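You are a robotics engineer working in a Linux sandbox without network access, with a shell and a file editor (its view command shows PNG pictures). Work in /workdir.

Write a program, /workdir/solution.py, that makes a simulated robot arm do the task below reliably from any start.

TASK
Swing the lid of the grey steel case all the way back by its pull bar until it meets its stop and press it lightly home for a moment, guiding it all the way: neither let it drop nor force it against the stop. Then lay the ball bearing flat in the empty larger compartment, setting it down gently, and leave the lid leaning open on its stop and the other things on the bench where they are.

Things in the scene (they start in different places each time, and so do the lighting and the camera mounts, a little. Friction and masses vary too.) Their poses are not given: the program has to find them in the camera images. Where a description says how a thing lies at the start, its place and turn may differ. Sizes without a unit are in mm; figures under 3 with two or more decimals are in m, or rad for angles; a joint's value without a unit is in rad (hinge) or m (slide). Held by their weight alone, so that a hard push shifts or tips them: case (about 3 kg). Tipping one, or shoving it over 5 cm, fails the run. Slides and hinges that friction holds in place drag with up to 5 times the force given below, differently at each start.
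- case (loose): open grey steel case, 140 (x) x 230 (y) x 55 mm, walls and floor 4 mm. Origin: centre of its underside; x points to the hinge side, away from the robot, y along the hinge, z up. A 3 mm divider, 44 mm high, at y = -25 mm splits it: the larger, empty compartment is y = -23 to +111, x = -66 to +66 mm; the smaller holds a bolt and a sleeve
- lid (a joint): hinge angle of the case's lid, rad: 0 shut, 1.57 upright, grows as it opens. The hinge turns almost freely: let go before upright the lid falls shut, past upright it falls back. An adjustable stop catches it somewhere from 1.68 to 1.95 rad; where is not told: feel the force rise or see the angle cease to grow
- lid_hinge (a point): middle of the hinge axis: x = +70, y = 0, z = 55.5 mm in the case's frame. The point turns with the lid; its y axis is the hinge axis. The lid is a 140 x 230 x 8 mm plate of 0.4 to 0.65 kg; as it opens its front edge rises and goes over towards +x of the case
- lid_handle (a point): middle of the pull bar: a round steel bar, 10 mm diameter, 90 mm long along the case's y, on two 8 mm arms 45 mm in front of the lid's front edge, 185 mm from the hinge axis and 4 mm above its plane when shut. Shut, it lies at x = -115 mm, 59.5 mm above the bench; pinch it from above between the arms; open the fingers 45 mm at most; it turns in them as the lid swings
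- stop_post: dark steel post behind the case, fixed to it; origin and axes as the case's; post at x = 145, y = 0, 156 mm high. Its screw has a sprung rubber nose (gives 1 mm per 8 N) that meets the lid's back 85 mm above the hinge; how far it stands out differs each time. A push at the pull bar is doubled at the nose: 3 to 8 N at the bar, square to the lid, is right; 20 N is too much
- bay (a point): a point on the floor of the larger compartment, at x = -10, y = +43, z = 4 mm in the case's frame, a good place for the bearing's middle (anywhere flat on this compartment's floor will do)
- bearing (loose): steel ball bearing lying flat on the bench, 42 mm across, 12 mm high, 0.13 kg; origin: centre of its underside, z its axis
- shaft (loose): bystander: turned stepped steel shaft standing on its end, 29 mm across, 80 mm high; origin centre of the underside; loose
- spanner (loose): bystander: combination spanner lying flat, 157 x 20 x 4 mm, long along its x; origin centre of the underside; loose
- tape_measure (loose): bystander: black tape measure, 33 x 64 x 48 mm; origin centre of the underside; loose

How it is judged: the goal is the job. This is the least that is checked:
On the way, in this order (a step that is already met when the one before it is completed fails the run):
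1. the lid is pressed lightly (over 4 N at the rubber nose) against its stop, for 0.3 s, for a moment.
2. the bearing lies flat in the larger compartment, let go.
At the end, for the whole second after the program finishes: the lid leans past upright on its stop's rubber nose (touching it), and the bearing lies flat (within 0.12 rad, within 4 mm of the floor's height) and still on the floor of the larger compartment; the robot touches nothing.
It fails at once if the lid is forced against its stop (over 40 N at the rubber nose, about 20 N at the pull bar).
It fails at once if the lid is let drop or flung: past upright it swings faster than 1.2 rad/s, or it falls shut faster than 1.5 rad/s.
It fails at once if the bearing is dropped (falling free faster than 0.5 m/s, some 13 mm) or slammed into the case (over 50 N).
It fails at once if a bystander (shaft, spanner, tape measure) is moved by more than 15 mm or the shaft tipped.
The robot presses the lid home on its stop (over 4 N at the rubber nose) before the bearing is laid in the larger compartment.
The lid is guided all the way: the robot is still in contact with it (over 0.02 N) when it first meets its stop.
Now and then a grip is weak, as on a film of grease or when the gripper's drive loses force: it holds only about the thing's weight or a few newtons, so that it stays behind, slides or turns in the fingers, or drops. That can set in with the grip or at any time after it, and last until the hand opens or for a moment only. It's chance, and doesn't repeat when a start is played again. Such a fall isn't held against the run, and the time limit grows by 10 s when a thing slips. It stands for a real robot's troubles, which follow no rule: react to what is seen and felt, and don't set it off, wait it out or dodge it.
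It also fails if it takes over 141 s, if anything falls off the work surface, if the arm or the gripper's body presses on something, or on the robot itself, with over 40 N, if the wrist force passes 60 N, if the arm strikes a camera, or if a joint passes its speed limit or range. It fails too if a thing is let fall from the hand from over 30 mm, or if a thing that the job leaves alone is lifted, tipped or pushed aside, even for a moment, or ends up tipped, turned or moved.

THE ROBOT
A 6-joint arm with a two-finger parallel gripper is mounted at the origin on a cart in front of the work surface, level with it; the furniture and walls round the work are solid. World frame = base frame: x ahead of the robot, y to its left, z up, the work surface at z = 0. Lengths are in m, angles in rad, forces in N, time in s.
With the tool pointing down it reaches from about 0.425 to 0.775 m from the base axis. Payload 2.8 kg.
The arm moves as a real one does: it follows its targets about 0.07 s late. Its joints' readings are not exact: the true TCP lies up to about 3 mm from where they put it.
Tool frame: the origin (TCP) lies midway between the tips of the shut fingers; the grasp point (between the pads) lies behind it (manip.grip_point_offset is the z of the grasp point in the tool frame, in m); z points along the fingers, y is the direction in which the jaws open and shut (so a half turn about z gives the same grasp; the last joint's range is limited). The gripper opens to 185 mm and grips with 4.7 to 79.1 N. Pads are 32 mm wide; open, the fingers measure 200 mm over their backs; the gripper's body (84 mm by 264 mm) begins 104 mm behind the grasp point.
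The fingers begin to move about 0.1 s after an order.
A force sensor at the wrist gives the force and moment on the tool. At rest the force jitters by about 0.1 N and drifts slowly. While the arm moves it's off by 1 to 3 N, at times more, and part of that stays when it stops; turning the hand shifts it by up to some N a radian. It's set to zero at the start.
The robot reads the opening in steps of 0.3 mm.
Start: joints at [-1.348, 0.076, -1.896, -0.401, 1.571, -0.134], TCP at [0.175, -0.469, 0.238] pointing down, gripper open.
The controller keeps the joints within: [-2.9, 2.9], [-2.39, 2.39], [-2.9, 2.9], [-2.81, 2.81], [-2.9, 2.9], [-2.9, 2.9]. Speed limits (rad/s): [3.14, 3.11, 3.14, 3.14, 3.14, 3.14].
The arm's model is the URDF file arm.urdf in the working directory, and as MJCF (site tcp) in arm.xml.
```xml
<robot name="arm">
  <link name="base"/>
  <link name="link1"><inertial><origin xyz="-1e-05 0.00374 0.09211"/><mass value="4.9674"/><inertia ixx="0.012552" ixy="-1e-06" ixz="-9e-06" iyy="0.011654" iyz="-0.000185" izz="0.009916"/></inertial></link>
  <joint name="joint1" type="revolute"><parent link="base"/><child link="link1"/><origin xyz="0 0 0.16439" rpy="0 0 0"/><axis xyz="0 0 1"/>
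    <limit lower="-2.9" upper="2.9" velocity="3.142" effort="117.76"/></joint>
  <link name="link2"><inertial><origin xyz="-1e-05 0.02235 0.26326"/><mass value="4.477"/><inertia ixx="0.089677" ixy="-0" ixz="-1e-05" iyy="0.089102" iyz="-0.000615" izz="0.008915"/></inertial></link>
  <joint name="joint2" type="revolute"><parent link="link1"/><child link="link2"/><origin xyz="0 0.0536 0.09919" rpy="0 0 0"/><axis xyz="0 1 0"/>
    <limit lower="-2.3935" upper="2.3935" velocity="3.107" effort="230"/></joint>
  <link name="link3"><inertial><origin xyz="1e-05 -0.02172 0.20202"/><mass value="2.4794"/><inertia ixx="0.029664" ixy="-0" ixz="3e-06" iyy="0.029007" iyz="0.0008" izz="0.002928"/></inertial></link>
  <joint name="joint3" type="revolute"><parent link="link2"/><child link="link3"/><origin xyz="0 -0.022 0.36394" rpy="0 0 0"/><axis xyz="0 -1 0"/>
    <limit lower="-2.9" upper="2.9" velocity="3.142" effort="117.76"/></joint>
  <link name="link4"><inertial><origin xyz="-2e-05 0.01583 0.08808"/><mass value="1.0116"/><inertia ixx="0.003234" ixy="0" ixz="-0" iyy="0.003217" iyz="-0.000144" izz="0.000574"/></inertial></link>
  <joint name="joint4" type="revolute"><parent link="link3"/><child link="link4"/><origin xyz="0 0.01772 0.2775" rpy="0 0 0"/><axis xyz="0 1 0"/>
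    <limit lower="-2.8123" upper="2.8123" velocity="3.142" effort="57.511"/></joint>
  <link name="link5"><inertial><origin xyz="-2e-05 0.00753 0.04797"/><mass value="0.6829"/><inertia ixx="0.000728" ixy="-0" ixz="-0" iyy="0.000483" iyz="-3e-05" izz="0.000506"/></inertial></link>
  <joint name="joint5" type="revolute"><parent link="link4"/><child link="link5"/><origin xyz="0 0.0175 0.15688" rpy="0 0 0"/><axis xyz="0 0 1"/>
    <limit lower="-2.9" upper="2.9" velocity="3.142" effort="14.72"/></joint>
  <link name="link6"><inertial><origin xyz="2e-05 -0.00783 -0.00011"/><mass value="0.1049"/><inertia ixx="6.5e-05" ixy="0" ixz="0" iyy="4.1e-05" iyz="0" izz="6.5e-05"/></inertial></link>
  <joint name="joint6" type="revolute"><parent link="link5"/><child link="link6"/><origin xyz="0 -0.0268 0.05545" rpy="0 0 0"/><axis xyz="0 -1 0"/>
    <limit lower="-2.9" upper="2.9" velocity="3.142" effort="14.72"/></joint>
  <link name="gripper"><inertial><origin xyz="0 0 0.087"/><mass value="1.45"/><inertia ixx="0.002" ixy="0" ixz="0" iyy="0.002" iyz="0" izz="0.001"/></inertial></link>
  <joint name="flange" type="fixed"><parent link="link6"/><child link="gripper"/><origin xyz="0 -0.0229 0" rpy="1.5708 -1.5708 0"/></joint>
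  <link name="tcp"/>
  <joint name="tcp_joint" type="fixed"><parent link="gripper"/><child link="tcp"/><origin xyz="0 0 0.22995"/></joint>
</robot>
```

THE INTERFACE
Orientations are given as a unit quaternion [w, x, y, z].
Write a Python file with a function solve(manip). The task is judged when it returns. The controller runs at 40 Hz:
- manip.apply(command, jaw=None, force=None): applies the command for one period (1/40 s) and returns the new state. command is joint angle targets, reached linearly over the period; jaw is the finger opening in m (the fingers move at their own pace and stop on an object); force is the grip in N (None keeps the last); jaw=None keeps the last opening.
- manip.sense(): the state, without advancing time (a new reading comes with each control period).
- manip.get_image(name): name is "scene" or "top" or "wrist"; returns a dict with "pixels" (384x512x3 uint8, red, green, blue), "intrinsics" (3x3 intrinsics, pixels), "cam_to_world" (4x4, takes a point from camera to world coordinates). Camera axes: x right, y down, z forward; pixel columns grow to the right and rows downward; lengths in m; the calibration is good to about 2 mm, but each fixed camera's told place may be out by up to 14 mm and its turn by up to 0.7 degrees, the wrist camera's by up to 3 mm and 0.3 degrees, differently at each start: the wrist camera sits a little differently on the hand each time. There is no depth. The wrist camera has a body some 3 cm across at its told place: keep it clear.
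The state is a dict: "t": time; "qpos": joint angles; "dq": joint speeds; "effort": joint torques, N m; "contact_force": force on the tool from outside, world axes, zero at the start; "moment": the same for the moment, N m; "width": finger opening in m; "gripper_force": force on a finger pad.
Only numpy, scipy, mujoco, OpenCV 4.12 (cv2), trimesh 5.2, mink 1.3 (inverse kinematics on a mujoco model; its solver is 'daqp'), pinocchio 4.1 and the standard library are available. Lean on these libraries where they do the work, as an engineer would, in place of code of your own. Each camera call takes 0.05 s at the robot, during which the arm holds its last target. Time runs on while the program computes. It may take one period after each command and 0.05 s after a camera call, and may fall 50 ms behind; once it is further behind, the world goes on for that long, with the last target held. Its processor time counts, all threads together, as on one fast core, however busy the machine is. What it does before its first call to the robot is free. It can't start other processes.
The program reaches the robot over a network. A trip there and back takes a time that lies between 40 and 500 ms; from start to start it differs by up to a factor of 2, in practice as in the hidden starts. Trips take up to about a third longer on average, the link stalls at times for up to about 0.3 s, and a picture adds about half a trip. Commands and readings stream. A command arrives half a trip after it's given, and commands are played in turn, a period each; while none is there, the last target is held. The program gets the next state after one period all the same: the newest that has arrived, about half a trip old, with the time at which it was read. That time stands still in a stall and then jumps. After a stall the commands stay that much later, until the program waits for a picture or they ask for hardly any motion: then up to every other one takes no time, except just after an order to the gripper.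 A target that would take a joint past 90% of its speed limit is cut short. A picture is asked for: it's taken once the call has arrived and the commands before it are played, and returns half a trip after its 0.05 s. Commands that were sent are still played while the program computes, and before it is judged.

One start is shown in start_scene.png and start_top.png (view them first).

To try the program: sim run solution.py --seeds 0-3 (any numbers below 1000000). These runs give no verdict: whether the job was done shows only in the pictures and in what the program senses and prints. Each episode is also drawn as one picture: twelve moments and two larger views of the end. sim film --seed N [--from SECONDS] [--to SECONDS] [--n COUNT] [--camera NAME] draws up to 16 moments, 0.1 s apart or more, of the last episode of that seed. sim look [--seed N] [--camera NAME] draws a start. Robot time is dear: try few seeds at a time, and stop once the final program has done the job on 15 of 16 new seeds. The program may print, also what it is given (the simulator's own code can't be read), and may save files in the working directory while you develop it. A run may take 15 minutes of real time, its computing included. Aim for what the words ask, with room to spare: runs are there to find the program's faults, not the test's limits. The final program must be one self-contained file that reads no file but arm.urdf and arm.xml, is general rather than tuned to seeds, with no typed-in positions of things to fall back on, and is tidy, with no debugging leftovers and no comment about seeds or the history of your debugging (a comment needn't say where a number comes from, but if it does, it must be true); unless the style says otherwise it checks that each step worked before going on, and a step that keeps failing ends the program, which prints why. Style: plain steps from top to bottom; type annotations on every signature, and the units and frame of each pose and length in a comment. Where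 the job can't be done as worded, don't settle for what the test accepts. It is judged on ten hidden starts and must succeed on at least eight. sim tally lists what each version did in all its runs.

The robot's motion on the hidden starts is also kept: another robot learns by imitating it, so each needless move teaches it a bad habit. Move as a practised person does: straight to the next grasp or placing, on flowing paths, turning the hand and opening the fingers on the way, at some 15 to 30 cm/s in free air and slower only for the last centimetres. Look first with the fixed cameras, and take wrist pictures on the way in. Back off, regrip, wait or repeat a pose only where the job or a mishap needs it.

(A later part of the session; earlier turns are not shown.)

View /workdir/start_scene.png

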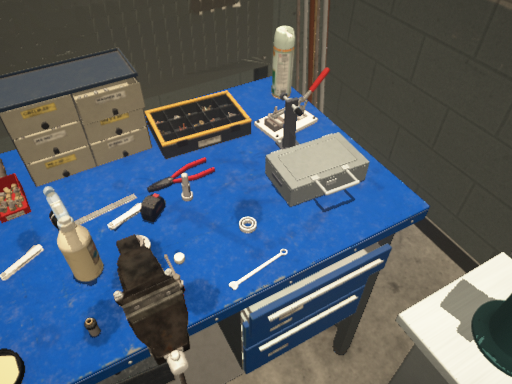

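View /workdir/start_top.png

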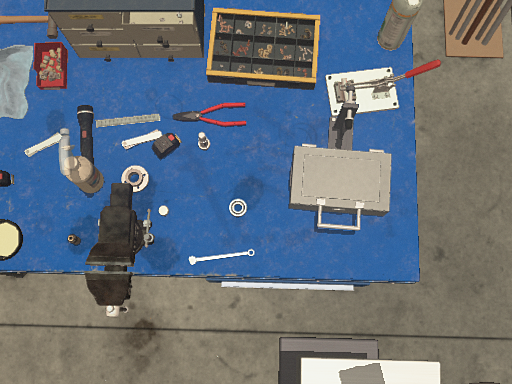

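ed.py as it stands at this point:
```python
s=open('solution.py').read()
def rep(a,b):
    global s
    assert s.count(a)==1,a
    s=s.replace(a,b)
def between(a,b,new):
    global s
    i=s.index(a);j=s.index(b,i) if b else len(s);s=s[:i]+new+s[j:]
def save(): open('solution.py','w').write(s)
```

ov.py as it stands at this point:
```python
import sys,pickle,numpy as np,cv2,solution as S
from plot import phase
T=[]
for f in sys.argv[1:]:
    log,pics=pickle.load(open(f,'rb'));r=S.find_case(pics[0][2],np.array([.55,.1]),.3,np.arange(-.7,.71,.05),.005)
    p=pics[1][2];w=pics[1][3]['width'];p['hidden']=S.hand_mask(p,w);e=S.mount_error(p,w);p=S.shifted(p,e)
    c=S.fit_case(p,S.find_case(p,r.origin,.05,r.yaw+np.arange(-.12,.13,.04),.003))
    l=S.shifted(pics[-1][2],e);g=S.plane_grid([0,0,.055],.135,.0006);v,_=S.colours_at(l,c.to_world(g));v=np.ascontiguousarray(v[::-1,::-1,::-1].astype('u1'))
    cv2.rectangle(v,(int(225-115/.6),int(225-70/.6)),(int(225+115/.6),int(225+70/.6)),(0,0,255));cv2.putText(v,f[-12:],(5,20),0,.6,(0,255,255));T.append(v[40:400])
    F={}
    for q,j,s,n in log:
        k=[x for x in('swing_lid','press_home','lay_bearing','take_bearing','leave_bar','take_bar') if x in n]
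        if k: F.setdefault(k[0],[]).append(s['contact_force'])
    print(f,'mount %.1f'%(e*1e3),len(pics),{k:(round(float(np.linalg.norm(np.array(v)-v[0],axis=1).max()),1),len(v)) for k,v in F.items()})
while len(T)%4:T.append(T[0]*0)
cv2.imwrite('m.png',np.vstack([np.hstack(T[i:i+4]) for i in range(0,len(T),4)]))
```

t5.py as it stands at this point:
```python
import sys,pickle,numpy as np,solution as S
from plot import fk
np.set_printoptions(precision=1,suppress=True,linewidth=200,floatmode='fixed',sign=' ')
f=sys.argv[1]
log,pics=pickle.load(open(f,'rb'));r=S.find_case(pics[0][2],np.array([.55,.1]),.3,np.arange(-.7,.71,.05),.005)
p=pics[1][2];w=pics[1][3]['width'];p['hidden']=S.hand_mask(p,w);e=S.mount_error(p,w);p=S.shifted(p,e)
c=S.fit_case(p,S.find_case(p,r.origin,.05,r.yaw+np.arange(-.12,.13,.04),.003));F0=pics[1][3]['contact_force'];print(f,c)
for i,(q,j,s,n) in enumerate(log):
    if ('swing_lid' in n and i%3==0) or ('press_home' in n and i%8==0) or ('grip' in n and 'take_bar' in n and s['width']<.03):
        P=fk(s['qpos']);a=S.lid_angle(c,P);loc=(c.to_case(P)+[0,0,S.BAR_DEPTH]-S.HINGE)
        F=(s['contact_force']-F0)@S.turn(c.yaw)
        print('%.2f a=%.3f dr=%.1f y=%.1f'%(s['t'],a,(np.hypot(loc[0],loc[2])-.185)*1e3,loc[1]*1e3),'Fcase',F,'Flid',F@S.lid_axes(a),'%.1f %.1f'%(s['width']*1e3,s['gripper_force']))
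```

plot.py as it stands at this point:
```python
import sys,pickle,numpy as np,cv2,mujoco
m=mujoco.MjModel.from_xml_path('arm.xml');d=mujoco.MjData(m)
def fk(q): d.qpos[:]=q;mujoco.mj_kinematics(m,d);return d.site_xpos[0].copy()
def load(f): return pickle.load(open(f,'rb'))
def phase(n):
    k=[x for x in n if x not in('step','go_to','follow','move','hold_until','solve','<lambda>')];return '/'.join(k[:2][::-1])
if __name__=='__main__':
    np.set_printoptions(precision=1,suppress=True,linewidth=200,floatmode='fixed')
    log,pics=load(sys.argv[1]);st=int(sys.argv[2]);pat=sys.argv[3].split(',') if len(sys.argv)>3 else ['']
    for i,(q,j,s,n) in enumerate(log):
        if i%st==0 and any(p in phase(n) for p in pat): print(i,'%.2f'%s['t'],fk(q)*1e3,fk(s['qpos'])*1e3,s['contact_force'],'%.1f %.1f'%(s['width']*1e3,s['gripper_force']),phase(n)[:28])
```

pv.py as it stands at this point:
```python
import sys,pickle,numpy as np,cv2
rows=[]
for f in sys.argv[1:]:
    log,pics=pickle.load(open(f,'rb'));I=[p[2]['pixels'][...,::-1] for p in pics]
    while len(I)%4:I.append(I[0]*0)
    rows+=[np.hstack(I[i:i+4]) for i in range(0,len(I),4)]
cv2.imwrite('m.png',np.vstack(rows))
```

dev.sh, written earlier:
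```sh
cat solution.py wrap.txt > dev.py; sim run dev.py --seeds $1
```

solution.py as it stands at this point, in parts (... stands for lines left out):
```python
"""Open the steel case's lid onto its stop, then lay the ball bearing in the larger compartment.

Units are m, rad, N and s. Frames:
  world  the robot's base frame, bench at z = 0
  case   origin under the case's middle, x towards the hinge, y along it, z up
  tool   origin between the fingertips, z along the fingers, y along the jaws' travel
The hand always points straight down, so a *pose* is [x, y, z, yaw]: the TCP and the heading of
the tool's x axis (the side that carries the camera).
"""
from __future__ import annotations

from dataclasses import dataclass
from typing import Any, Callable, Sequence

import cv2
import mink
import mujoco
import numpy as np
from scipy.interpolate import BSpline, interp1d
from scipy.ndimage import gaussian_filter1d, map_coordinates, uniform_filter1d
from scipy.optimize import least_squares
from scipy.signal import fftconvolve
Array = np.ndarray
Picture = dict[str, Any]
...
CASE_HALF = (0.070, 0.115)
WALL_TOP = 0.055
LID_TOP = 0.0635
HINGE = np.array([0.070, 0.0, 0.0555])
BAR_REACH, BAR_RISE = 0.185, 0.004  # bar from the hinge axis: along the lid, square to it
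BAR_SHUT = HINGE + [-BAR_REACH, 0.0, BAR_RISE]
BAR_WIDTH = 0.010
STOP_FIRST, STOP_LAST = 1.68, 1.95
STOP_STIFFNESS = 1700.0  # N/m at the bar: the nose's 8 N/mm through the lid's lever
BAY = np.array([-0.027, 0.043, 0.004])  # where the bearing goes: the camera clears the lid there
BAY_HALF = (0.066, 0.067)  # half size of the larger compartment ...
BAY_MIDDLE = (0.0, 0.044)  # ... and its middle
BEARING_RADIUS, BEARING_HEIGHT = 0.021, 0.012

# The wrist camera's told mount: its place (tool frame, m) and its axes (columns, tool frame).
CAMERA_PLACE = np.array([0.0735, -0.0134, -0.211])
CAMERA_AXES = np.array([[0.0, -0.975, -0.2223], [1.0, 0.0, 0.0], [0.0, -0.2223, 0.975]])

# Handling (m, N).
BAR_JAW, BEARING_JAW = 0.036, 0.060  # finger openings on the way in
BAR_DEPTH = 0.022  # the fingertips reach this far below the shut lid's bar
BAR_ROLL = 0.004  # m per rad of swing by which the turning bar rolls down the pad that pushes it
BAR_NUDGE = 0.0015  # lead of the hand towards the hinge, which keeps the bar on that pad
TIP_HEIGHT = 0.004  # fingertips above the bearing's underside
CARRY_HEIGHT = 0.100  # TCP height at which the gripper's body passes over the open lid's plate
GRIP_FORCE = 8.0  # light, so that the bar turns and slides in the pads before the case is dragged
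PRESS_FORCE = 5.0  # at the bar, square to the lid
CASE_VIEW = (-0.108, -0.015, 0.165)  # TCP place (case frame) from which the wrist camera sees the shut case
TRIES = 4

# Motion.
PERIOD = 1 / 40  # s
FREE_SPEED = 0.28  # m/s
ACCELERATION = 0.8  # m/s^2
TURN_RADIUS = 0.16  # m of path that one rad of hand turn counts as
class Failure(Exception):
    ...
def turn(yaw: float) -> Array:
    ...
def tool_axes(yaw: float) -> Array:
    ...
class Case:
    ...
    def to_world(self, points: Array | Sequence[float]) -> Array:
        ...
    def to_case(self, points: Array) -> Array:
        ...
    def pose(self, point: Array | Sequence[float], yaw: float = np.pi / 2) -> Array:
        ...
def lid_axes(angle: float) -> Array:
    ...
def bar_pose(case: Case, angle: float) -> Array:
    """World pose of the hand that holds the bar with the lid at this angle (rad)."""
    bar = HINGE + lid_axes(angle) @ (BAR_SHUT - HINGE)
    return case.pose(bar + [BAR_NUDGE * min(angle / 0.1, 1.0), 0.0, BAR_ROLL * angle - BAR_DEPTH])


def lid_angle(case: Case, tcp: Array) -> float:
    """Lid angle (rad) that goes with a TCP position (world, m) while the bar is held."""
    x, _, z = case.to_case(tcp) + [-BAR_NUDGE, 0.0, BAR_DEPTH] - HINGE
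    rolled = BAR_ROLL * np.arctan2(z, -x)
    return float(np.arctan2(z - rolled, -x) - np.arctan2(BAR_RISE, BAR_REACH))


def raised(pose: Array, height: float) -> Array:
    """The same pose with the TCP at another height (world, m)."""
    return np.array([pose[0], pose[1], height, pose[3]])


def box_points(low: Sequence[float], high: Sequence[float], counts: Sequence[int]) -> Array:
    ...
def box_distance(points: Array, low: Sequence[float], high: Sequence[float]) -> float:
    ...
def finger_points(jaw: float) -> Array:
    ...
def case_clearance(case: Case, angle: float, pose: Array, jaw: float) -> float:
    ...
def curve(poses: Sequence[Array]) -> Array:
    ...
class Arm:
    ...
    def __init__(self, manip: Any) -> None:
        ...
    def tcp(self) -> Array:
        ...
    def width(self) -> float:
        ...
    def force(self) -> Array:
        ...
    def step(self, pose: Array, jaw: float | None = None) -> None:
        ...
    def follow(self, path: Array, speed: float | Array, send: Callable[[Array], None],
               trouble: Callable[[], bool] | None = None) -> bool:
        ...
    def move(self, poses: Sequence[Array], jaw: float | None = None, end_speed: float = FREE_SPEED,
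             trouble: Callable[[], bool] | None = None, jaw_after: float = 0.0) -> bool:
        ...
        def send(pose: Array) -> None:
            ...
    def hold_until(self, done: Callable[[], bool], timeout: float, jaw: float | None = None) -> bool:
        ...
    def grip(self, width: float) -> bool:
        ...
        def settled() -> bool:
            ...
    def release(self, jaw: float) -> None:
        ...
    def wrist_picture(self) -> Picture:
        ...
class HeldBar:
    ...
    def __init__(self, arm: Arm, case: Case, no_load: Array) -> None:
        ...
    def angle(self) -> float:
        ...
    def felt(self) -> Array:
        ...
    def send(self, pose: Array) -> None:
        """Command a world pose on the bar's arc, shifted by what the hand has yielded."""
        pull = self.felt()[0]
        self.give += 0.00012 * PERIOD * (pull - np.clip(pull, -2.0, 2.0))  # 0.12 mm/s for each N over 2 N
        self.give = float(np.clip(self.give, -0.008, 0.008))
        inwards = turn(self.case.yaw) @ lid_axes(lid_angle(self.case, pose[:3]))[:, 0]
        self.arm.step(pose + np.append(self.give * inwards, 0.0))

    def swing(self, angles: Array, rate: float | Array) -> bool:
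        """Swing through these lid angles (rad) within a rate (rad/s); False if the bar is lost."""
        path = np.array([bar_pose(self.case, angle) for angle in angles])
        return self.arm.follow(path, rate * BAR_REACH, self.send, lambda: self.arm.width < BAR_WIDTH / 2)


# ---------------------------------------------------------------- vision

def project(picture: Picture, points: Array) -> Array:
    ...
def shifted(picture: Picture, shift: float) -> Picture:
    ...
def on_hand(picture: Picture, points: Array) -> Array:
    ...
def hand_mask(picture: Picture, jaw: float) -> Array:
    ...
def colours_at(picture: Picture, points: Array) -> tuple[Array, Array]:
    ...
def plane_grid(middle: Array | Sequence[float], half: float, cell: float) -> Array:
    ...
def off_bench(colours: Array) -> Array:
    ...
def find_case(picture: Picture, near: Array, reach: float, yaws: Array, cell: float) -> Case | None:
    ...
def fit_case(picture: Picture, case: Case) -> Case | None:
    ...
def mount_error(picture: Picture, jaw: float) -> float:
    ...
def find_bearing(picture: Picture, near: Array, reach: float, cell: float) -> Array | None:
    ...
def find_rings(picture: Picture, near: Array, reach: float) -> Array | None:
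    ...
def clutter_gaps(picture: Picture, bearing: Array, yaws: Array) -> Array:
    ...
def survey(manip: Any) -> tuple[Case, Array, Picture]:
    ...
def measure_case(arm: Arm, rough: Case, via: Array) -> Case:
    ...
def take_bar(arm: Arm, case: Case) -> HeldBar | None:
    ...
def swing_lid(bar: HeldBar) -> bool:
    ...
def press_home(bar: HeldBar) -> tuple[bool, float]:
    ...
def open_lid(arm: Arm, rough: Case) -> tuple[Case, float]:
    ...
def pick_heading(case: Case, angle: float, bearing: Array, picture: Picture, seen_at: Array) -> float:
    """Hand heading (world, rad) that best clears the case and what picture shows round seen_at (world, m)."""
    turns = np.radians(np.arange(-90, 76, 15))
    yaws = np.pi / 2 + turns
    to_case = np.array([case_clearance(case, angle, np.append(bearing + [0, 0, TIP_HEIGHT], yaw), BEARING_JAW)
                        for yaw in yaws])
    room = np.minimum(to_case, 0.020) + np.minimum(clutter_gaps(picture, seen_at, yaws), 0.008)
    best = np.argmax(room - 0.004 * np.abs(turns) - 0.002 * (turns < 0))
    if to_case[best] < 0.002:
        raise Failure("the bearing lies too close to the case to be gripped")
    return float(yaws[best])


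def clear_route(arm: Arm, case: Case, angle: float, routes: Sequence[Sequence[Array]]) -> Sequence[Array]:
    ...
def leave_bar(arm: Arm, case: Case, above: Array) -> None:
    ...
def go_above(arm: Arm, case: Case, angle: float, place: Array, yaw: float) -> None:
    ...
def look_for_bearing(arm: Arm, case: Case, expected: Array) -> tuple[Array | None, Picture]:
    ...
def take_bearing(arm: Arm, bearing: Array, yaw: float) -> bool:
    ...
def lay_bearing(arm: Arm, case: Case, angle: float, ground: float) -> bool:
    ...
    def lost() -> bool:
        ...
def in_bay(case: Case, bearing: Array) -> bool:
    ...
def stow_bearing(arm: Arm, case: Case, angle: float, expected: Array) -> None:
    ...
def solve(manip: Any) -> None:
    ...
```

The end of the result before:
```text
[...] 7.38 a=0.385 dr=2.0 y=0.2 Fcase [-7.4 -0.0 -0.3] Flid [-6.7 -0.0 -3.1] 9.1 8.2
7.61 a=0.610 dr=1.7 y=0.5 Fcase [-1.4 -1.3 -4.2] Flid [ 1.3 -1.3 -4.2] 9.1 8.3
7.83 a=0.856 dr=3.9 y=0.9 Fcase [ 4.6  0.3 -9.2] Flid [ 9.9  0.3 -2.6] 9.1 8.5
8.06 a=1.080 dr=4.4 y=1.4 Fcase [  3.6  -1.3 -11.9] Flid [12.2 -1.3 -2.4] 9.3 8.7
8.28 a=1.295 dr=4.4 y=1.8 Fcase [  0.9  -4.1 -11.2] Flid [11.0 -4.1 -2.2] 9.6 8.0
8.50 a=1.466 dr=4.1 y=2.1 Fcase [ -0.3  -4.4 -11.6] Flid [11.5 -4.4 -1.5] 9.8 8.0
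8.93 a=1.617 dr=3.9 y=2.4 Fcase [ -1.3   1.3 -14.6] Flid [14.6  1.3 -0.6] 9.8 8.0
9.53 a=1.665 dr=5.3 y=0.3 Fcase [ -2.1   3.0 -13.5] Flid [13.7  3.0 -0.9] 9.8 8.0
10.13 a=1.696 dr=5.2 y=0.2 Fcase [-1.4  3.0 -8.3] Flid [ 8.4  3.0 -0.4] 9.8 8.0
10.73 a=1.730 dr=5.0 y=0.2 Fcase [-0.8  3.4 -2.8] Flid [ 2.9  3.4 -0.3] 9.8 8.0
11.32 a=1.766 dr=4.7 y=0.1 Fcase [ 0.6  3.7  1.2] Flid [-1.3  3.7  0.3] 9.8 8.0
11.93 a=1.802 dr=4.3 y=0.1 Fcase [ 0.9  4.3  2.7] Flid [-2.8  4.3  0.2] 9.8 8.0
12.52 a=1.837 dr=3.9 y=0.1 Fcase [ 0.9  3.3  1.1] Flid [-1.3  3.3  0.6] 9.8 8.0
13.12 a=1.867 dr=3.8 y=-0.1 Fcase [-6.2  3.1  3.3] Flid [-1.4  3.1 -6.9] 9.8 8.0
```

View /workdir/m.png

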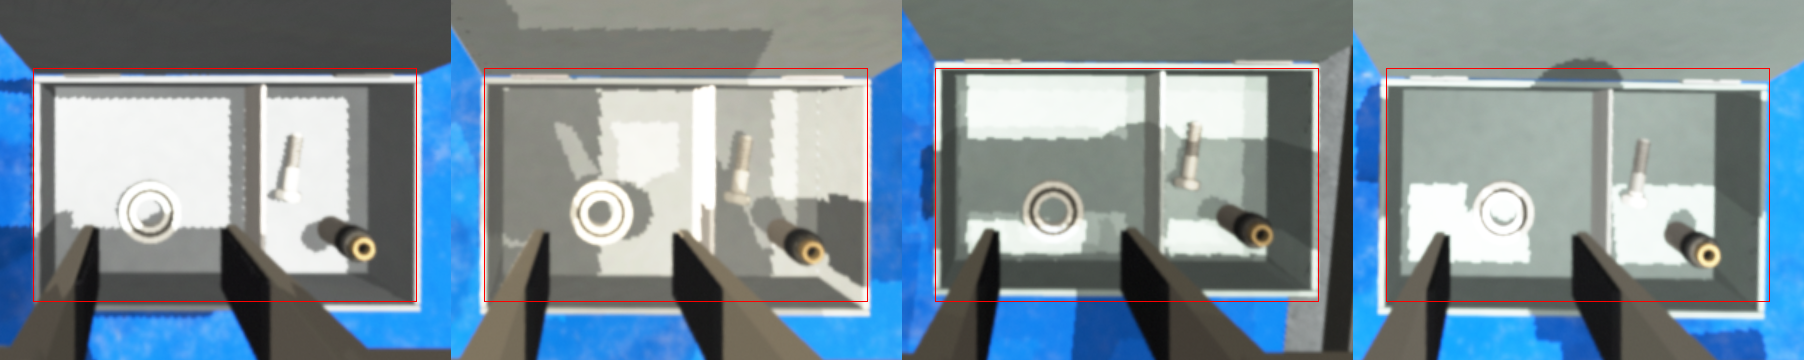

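```bash
cd /workdir; python - <<'E'
from ed import *
between("BAR_DEPTH = 0.022","TIP_HEIGHT","""BAR_DEPTH = 0.014  # the fingertips reach this far below the bar's axis
""")
between("    bar = HINGE + lid_axes(angle)",'def raised','''    return case.pose(HINGE + lid_axes(angle) @ (BAR_SHUT - HINGE) - [0.0, 0.0, BAR_DEPTH])


def lid_angle(case: Case, tcp: Array) -> float:
    """Lid angle (rad) that goes with a TCP position (world, m) while the bar is held."""
    x, _, z = case.to_case(tcp) + [0.0, 0.0, BAR_DEPTH] - HINGE
    return float(np.arctan2(z, -x) - np.arctan2(BAR_RISE, BAR_REACH))


''')
between('''        """Command a world pose on the bar's arc''',"    def swing",'''        """Command a world pose on the bar's arc, shifted by what the hand has yielded.

        The turning bar rolls along whichever pad bears on it and would drag the case after it,
        so the hand yields with the swing as well as with time.
        """
        pull = self.felt()[0]
        pull -= np.clip(pull, -2.0, 2.0)  # N beyond the sensor's error
        angle = lid_angle(self.case, pose[:3])
        rolled = abs(angle - self.last_angle) * np.sin(angle) * BAR_WIDTH / 2
        self.give += 0.00012 * PERIOD * pull + rolled * np.clip(pull / 3.0, -1.0, 1.0)
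        self.give, self.last_angle = float(np.clip(self.give, -0.006, 0.006)), angle
        inwards = turn(self.case.yaw) @ lid_axes(angle)[:, 0]
        self.arm.step(pose + np.append(self.give * inwards, 0.0))

''')
rep('''towards the hinge

    @property''','''towards the hinge
        self.last_angle = 0.0  # rad, last commanded

    @property''')
save()
E
mv data/r* old/; sh dev.sh 21-23 | grep -v drawn;sh dev.sh 26 | grep -v drawn; python ov.py data/r*; for f in data/r*; do python t5.py $f | awk 'NR%3==1' | cut -c1-110 | head -20|tail -16; done
```

View /workdir/m.png

```text
seed 21: ran (23.86 s)
  peaks (forces smoothed over 0.04 s; joint_speed as a share of its limit): {'wrist_N': 10.26, 'joint_speed': 0.55}
  printed:
    lid pressed home with 4.7 N at the bar; its stop is at 1.75 rad
    the lid is open and the bearing lies in the larger compartment
    data/r18595_2296.pkl
seed 22: ran (32.52 s)
  peaks (forces smoothed over 0.04 s; joint_speed as a share of its limit): {'wrist_N': 10.13, 'joint_speed': 0.41}
  printed:
    lid pressed home with 5.3 N at the bar; its stop is at 1.83 rad
    the bearing is not in the fingers: looking for it
    the lid is open and the bearing lies in the larger compartment
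    data/r18644_2297.pkl
seed 23: ran (28.0 s)
  peaks (forces smoothed over 0.04 s; joint_speed as a share of its limit): {'wrist_N': 12.32, 'joint_speed': 0.37}
  printed:
    lid pressed home with 6.3 N at the bar; its stop is at 1.85 rad
    the lid is open and the bearing lies in the larger compartment
    data/r18609_2299.pkl
3 run
seed 26: ran (27.25 s)
  peaks (forces smoothed over 0.04 s; joint_speed as a share of its limit): {'wrist_N': 8.44, 'joint_speed': 0.33}
  printed:
    lid pressed home with 5.8 N at the bar; its stop is at 1.88 rad
    the lid is open and the bearing lies in the larger compartment
    data/r18789_2355.pkl
1 run
data/r18595_2296.pkl mount -0.7 4 {'take_bar': (3.3, 65), 'swing_lid': (8.3, 102), 'press_home': (9.5, 144), 'leave_bar': (4.8, 66), 'take_bearing': (3.6, 64), 'lay_bearing': (10.4, 195)}
data/r18609_2299.pkl mount -0.7 4 {'take_bar': (3.0, 66), 'swing_lid': (15.7, 102), 'press_home': (7.4, 277), 'leave_bar': (3.7, 94), 'take_bearing': (2.5, 67), 'lay_bearing': (10.2, 195)}
data/r18644_2297.pkl mount -0.5 6 {'take_bar': (10.4, 75), 'swing_lid': (11.5, 102), 'press_home': (4.9, 256), 'leave_bar': (4.6, 78), 'take_bearing': (3.7, 135), 'lay_bearing': (8.4, 222)}
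data/r18789_2355.pkl mount 0.5 4 {'take_bar': (4.6, 66), 'swing_lid': (13.4, 102), 'press_home': (9.7, 248), 'leave_bar': (5.0, 88), 'take_bearing': (1.9, 65), 'lay_bearing': (7.6, 188)}
6.00 a=-0.001 dr=-0.1 y=0.0 Fcase [ 1.0  0.4 -2.0] Flid [ 1.0  0.4 -2.0] 9.8 8.0
6.22 a=0.001 dr=-0.1 y=0.0 Fcase [-0.6 -0.5 -2.2] Flid [-0.6 -0.5 -2.2] 9.8 8.0
6.45 a=0.022 dr=1.8 y=-1.1 Fcase [ 2.7  0.8 -3.3] Flid [ 2.8  0.8 -3.2] 9.8 8.0
6.67 a=0.099 dr=2.2 y=-0.7 Fcase [ 2.4 -1.9 -3.0] Flid [ 2.7 -1.9 -2.7] 9.8 8.0
6.89 a=0.220 dr=2.8 y=0.3 Fcase [ 3.8 -0.0 -4.5] Flid [ 4.7 -0.0 -3.6] 9.8 8.0
7.11 a=0.387 dr=2.5 y=0.5 Fcase [ 3.1 -0.8 -5.8] Flid [ 5.1 -0.8 -4.2] 9.8 8.0
7.35 a=0.623 dr=1.8 y=0.8 Fcase [-4.5 -3.0  1.0] Flid [-4.2 -3.0 -1.8] 9.8 8.0
7.58 a=0.868 dr=1.4 y=1.3 Fcase [ 3.7 -0.5 -4.8] Flid [ 6.0 -0.5 -0.3] 9.8 8.0
7.79 a=1.095 dr=1.8 y=1.4 Fcase [-2.4 -4.6  0.1] Flid [-1.2 -4.6 -2.1] 9.8 8.0
8.02 a=1.321 dr=1.7 y=1.6 Fcase [-0.7 -3.8  1.3] Flid [-1.5 -3.8 -0.4] 9.8 8.0
8.25 a=1.489 dr=1.3 y=1.9 Fcase [ 0.3 -1.8  0.1] Flid [-0.1 -1.8  0.3] 9.8 8.0
8.62 a=1.624 dr=0.5 y=1.7 Fcase [ 0.7  3.3  4.0] Flid [-4.0  3.3  0.5] 9.8 8.0
9.22 a=1.660 dr=0.2 y=1.6 Fcase [ 0.2  6.5  4.2] Flid [-4.2  6.5 -0.2] 9.8 8.0
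9.82 a=1.687 dr=0.0 y=1.5 Fcase [ 0.3  5.3  2.6] Flid [-2.6  5.3 -0.0] 9.8 8.0
10.42 a=1.717 dr=-0.1 y=1.0 Fcase [ 0.2  5.4  3.1] Flid [-3.1  5.4 -0.2] 9.8 8.0
11.02 a=1.750 dr=-0.4 y=0.6 Fcase [-2.3  4.9  5.2] Flid [-4.7  4.9 -3.2] 9.8 8.0
5.91 a=-0.003 dr=0.1 y=-0.0 Fcase [-1.3 -0.5 -2.6] Flid [-1.3 -0.5 -2.6] 9.8 8.0
6.12 a=-0.001 dr=0.1 y=-0.0 Fcase [-0.3 -0.3 -2.7] Flid [-0.3 -0.3 -2.7] 9.8 8.0
6.37 a=0.014 dr=0.3 y=-0.1 Fcase [ 7.8  0.8 -3.1] Flid [ 7.9  0.8 -3.0] 9.8 8.0
6.58 a=0.069 dr=1.7 y=-0.5 Fcase [ 5.5 -1.9 -3.8] Flid [ 5.7 -1.9 -3.4] 9.8 8.0
6.82 a=0.182 dr=2.6 y=0.4 Fcase [ 3.7 -2.4 -4.2] Flid [ 4.4 -2.4 -3.5] 9.8 8.0
7.04 a=0.341 dr=2.4 y=0.8 Fcase [ 3.6 -1.9 -5.6] Flid [ 5.3 -1.9 -4.1] 9.8 8.0
7.06 a=0.355 dr=2.3 y=0.8 Fcase [ 4.2 -1.9 -5.5] Flid [ 5.8 -1.9 -3.7] 9.8 8.0
7.48 a=0.622 dr=0.8 y=1.7 Fcase [ 1.3  3.6 -4.6] Flid [ 3.7  3.6 -3.0] 9.8 8.0
7.71 a=0.830 dr=0.2 y=0.9 Fcase [-4.3 -3.0  2.6] Flid [-4.8 -3.0 -1.5] 9.8 8.0
7.93 a=1.074 dr=0.5 y=1.4 Fcase [-5.4 -2.2  6.6] Flid [-8.4 -2.2 -1.6] 9.8 8.0
8.16 a=1.299 dr=-0.1 y=1.4 Fcase [ 0.3 -0.6  0.7] Flid [-0.6 -0.6  0.5] 9.8 8.0
8.48 a=1.528 dr=0.3 y=1.4 Fcase [-0.4 -0.6  0.3] Flid [-0.3 -0.6 -0.4] 9.8 8.0
9.08 a=1.641 dr=0.1 y=1.2 Fcase [ 0.2  5.3  2.3] Flid [-2.3  5.3  0.1] 9.8 8.0
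9.68 a=1.667 dr=0.0 y=1.2 Fcase [-0.3  5.3  1.4] Flid [-1.4  5.3 -0.5] 9.8 8.0
10.28 a=1.692 dr=-0.1 y=1.2 Fcase [ 0.2  5.3  1.2] Flid [-1.2  5.3  0.0] 9.8 8.0
10.89 a=1.718 dr=-0.2 y=1.2 Fcase [ 0.4  5.3  1.0] Flid [-1.1  5.3  0.2] 9.8 8.0
6.12 a=0.005 dr=-0.6 y=-0.2 Fcase [-3.6 -0.9  9.2] Flid [-3.7 -0.9  9.2] 9.8 8.0
6.33 a=0.005 dr=-0.6 y=-0.2 Fcase [-3.8 -1.0  9.5] Flid [-3.9 -1.0  9.5] 9.8 8.0
6.57 a=0.005 dr=-0.6 y=-0.2 Fcase [-3.9 -0.9  9.4] Flid [-3.9 -0.9  9.4] 9.8 8.0
6.78 a=0.018 dr=3.2 y=0.7 Fcase [ 2.1 -1.1 -3.0] Flid [ 2.1 -1.1 -2.9] 9.8 8.0
7.01 a=0.104 dr=3.3 y=0.7 Fcase [-2.9 -2.0 -2.2] Flid [-2.7 -2.0 -2.5] 9.8 8.0
7.25 a=0.248 dr=3.2 y=0.9 Fcase [-5.7 -0.7 -1.5] Flid [-5.1 -0.7 -2.8] 9.8 8.0
7.47 a=0.438 dr=1.9 y=0.8 Fcase [-6.0 -0.7 -0.1] Flid [-5.4 -0.7 -2.6] 9.8 8.0
7.70 a=0.675 dr=0.7 y=0.7 Fcase [-5.2  0.6  3.2] Flid [-6.0  0.6 -0.8] 9.8 8.0
7.92 a=0.917 dr=2.7 y=0.6 Fcase [-5.4  1.2  5.9] Flid [-8.0  1.2 -0.7] 9.8 8.0
8.12 a=1.137 dr=3.8 y=0.6 Fcase [-3.0  1.8  3.4] Flid [-4.4  1.8 -1.3] 9.8 8.0
8.35 a=1.355 dr=4.6 y=0.7 Fcase [-0.5  0.6 -0.1] Flid [-0.0  0.6 -0.5] 9.8 8.0
8.94 a=1.626 dr=4.5 y=0.8 Fcase [ 0.2  3.9  0.7] Flid [-0.7  3.9  0.2] 9.8 8.0
9.55 a=1.665 dr=4.4 y=0.1 Fcase [ 0.0  4.1  2.5] Flid [-2.5  4.1 -0.2] 9.8 8.0
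10.14 a=1.688 dr=4.4 y=0.1 Fcase [ 0.8  3.5  4.6] Flid [-4.7  3.5  0.2] 9.8 8.0
10.73 a=1.713 dr=4.3 y=0.1 Fcase [ 0.5  3.2  4.8] Flid [-4.9  3.2 -0.2] 9.8 8.0
11.34 a=1.736 dr=4.3 y=0.1 Fcase [ 0.2  3.7  3.6] Flid [-3.6  3.7 -0.4] 9.8 8.0
6.18 a=-0.001 dr=-0.2 y=-0.0 Fcase [ 2.7  0.1 -3.1] Flid [ 2.7  0.1 -3.1] 9.8 8.0
6.41 a=0.001 dr=-0.2 y=-0.0 Fcase [ 2.2  0.1 -2.9] Flid [ 2.2  0.1 -2.9] 9.8 8.0
6.63 a=0.019 dr=0.9 y=-0.1 Fcase [ 6.8  0.4 -4.2] Flid [ 6.9  0.4 -4.1] 9.8 8.0
6.86 a=0.085 dr=2.4 y=-0.1 Fcase [ 5.3  0.5 -5.6] Flid [ 5.7  0.5 -5.1] 9.8 8.0
7.08 a=0.199 dr=2.2 y=-0.0 Fcase [ 6.6 -0.7 -4.2] Flid [ 7.3 -0.7 -2.8] 9.8 8.0
7.30 a=0.359 dr=1.7 y=0.1 Fcase [ 3.1 -2.9 -6.5] Flid [ 5.2 -2.9 -5.0] 9.8 8.0
7.53 a=0.577 dr=0.6 y=0.4 Fcase [-8.4 -0.0  2.1] Flid [-8.2 -0.0 -2.8] 9.8 8.0
7.75 a=0.825 dr=0.4 y=0.7 Fcase [-5.0 -2.9  1.6] Flid [-4.6 -2.9 -2.6] 9.8 8.0
7.98 a=1.071 dr=1.5 y=0.9 Fcase [-4.1 -4.7  1.6] Flid [-3.4 -4.7 -2.8] 9.8 8.0
8.21 a=1.301 dr=2.2 y=1.4 Fcase [-2.6 -4.1  2.3] Flid [-2.9 -4.1 -1.9] 9.8 8.0
8.43 a=1.473 dr=2.1 y=1.9 Fcase [-1.7 -2.2  2.0] Flid [-2.1 -2.2 -1.5] 9.8 8.0
8.93 a=1.627 dr=1.6 y=2.2 Fcase [-0.3  1.5  2.3] Flid [-2.3  1.5 -0.4] 9.8 8.0
9.53 a=1.666 dr=1.4 y=2.1 Fcase [-0.0  6.2  3.9] Flid [-3.9  6.2 -0.4] 9.8 8.0
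10.13 a=1.694 dr=1.2 y=2.2 Fcase [ 0.2  5.0  3.0] Flid [-3.0  5.0 -0.2] 9.8 8.0
10.73 a=1.725 dr=1.1 y=2.1 Fcase [-0.2  5.7  1.9] Flid [-1.8  5.7 -0.5] 9.8 8.0
11.32 a=1.755 dr=0.9 y=1.9 Fcase [ 0.2  5.4  1.2] Flid [-1.3  5.4 -0.0] 9.8 8.0
```

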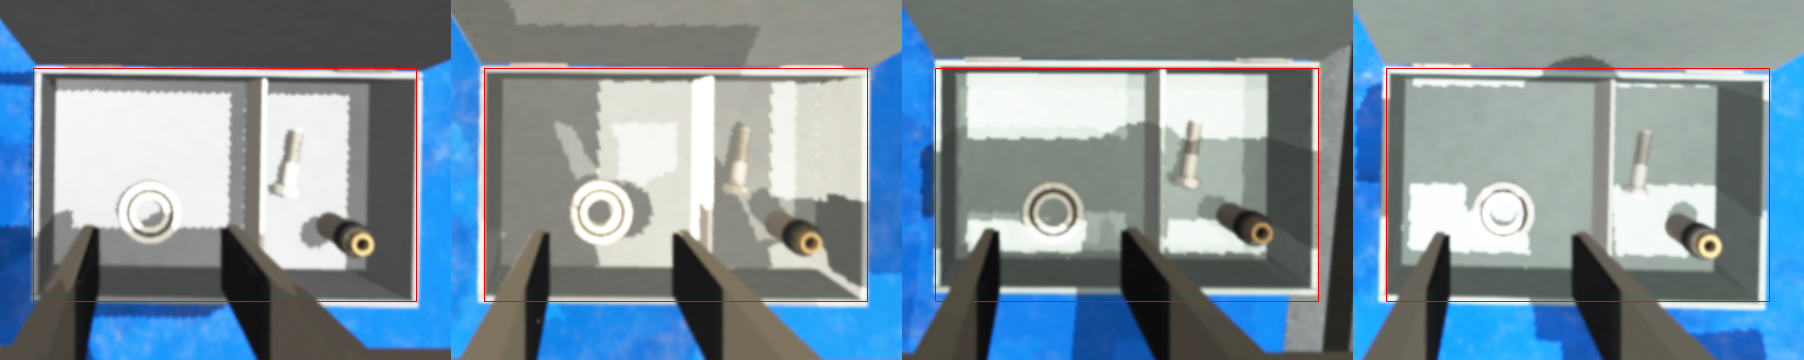

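```bash
cd /workdir; python plot.py data/r18644_2297.pkl 4 lay,grip,stow,release | cut -c1-110 | sed -n 14,60p; mv data/r* old/
inj(){ (cat solution.py wrap.txt inj.txt; echo "PLAN=$2") > inj$1.py; sim run inj$1.py --seeds $1; }
inj 25 "[('press_home',95,.018),('lay_bearing',56,.05)]"; inj 20 "[('lay_bearing',70,.05)]"; python pv.py data/r*
```

View /workdir/m.png

```text
572 15.23 [676.4  31.4 223.8] [676.6  31.0 224.1] [ 2.0 -2.7  4.9] 9.8 8.0 open_lid/release
576 15.34 [676.4  31.4 223.8] [676.6  31.1 224.1] [ 2.0 -2.4  5.4] 9.8 4.4 open_lid/release
580 15.44 [676.4  31.4 223.8] [676.0  31.2 223.1] [ 0.5  0.7 -0.2] 12.9 0.0 open_lid/release
700 18.99 [548.3 318.0   4.0] [547.3 317.9  16.0] [0.4 0.2 0.9] 60.1 0.0 take_bearing/grip
704 19.08 [548.3 318.0   4.0] [548.7 318.5  12.6] [ 0.9 -0.1  1.1] 60.1 0.0 take_bearing/grip
708 19.18 [548.3 318.0   4.0] [548.6 318.5   7.3] [0.9 0.4 0.4] 60.1 0.0 take_bearing/grip
712 19.28 [548.3 318.0   4.0] [547.8 318.1   3.6] [ 0.4  0.3 -0.7] 60.1 0.0 take_bearing/grip
716 19.38 [548.3 318.0   4.0] [548.0 318.2   3.6] [ 0.6  0.5 -0.0] 56.5 0.0 take_bearing/grip
720 19.49 [548.3 318.0   4.0] [548.0 318.2   3.6] [0.6 0.5 0.1] 46.9 0.0 take_bearing/grip
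724 19.59 [548.3 318.0   4.0] [548.0 318.2   3.6] [1.0 0.6 0.1] 42.0 0.1 take_bearing/grip
728 19.67 [548.3 318.0   5.0] [548.0 318.2   3.6] [0.6 0.5 0.2] 40.9 8.0 lay_bearing/send
732 19.78 [548.3 317.9  10.8] [548.0 318.2   3.6] [0.5 0.6 0.2] 40.9 8.0 lay_bearing/send
736 19.88 [548.2 317.3  24.7] [548.0 318.2   3.6] [0.7 0.5 0.1] 40.9 8.0 lay_bearing/send
740 19.98 [548.0 314.8  46.3] [548.0 318.2   3.6] [ 0.6  0.6 -0.0] 40.9 8.0 lay_bearing/send
744 20.08 [547.3 307.9  71.2] [548.0 318.2   3.9] [ 0.5  0.5 -2.0] 40.9 8.0 lay_bearing/send
748 20.17 [546.2 296.0  91.7] [547.1 317.8   6.9] [ 1.1  0.2 -2.2] 40.9 8.0 lay_bearing/send
752 20.28 [544.7 280.9 103.9] [544.9 316.8  21.0] [ 0.6 -0.5 -0.5] 17.6 0.0 lay_bearing/send
756 20.39 [543.9 272.3 107.4] [543.4 314.9  44.3] [ 0.1 -0.0 -1.3] 1.8 0.0 lay_bearing/send
760 20.48 [543.8 271.7 107.3] [543.8 310.2  66.5] [0.4 1.8 1.9] 0.5 0.0 stow_bearing/send
764 20.58 [543.8 271.7 103.6] [546.3 299.4  93.5] [1.0 1.3 1.5] 0.5 0.0 stow_bearing/send
768 20.68 [543.8 271.7 100.2] [546.8 286.2 107.4] [ 2.3 -0.7  2.9] 0.5 0.0 stow_bearing/send
772 20.78 [543.8 271.7 100.0] [545.3 275.2 111.1] [ 0.7 -1.8  0.2] 0.5 0.0 main/stow_bearing
776 20.87 [543.8 271.7 100.0] [544.5 273.6 110.2] [0.8 0.1 0.0] 0.5 0.0 main/stow_bearing
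780 20.98 [543.8 271.7 100.0] [543.7 273.3 106.4] [ 0.7 -0.0  0.5] 0.5 0.0 main/stow_bearing
784 21.08 [543.8 271.7 100.0] [542.6 272.6 100.4] [ 0.8 -0.2 -2.1] 0.5 0.0 main/stow_bearing
788 21.18 [543.8 271.7 100.0] [542.7 272.1  99.2] [1.2 0.1 0.1] 1.3 0.0 main/stow_bearing
792 21.28 [543.8 271.7 100.0] [543.1 271.9  99.4] [1.0 0.3 0.1] 15.0 0.0 main/stow_bearing
796 21.38 [543.8 271.7 100.0] [543.3 271.7  99.5] [1.0 0.2 0.5] 33.2 0.0 main/stow_bearing
800 21.48 [543.8 271.7 100.0] [543.4 271.7  99.5] [0.9 0.1 0.4] 50.2 0.0 main/stow_bearing
872 24.38 [544.3 318.0   4.0] [544.9 318.3  15.0] [ 1.1  0.5 -0.3] 60.1 0.0 take_bearing/grip
876 24.47 [544.3 318.0   4.0] [545.6 318.6  11.2] [0.3 0.5 0.9] 60.1 0.0 take_bearing/grip
880 24.57 [544.3 318.0   4.0] [544.9 318.3   5.6] [ 0.4  0.9 -0.2] 60.1 0.0 take_bearing/grip
884 24.67 [544.3 318.0   4.0] [544.3 318.0   3.7] [ 0.8  0.3 -0.2] 60.1 0.0 take_bearing/grip
888 24.76 [544.3 318.0   4.0] [544.4 318.1   3.9] [0.7 0.5 0.4] 53.9 0.0 take_bearing/grip
892 24.87 [544.3 318.0   4.0] [544.4 318.1   3.9] [0.8 0.5 0.4] 45.1 0.0 take_bearing/grip
896 24.96 [544.3 318.0   4.0] [544.4 318.1   3.9] [ 0.2  1.5 -0.1] 40.9 0.7 take_bearing/grip
900 25.07 [544.3 318.0   5.0] [544.4 318.1   3.9] [1.0 0.6 1.6] 40.9 8.0 lay_bearing/send
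904 25.18 [544.3 317.9  10.8] [544.4 318.0   3.9] [1.2 0.6 1.7] 40.9 8.0 lay_bearing/send
908 25.27 [544.2 317.3  24.7] [544.4 318.0   3.9] [1.2 0.6 1.7] 40.9 8.0 lay_bearing/send
912 25.37 [544.0 314.8  46.3] [544.4 318.0   3.9] [1.2 0.6 1.9] 40.9 8.0 lay_bearing/send
916 25.45 [543.5 307.9  71.2] [544.4 318.0   3.9] [ 0.6  0.5 -1.4] 40.9 8.0 lay_bearing/send
920 25.55 [542.5 296.0  91.7] [543.3 317.5   6.8] [ 1.2  1.9 -2.9] 40.9 8.0 lay_bearing/send
924 25.68 [541.2 280.3 104.2] [540.7 316.4  22.2] [ 0.3  0.5 -4.3] 40.9 8.0 lay_bearing/send
928 25.77 [539.8 262.9 109.4] [538.5 314.9  41.3] [ 0.5  1.0 -3.0] 40.9 8.0 lay_bearing/send
932 25.87 [538.4 245.1 110.0] [538.7 309.5  67.6] [ 0.9  0.6 -0.7] 40.9 8.0 lay_bearing/send
936 25.97 [536.9 226.7 109.8] [541.3 299.4  92.3] [0.6 0.3 0.2] 40.9 8.0 lay_bearing/send
940 26.07 [535.3 207.4 109.4] [542.1 284.4 107.3] [ 0.2  0.1 -1.9] 40.9 8.0 lay_bearing/send
seed 25: ran (37.64 s)
  peaks (forces smoothed over 0.04 s; joint_speed as a share of its limit): {'wrist_N': 10.18, 'joint_speed': 0.54}
  printed:
    inject press_home 95
    the grip gave way at the stop: taking hold again
    lid pressed home with 5.9 N at the bar; its stop is at 1.71 rad
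    inject lay_bearing 56
    the bearing is not in the fingers: looking for it
    the lid is open and the bearing lies in the larger compartment
    data/r19005_2457.pkl
seed 25 drawn, picture: /workdir/pics/film_30_25.png
1 run
seed 20: ran (24.91 s)
  peaks (forces smoothed over 0.04 s; joint_speed as a share of its limit): {'wrist_N': 9.03, 'joint_speed': 0.37}
  printed:
    lid pressed home with 5.8 N at the bar; its stop is at 1.80 rad
    inject lay_bearing 70
    the bearing is not in the fingers: looking for it
    the lid is open and the bearing lies in the larger compartment
    data/r19140_2479.pkl
seed 20 drawn, picture: /workdir/pics/film_31_20.png
1 run
```

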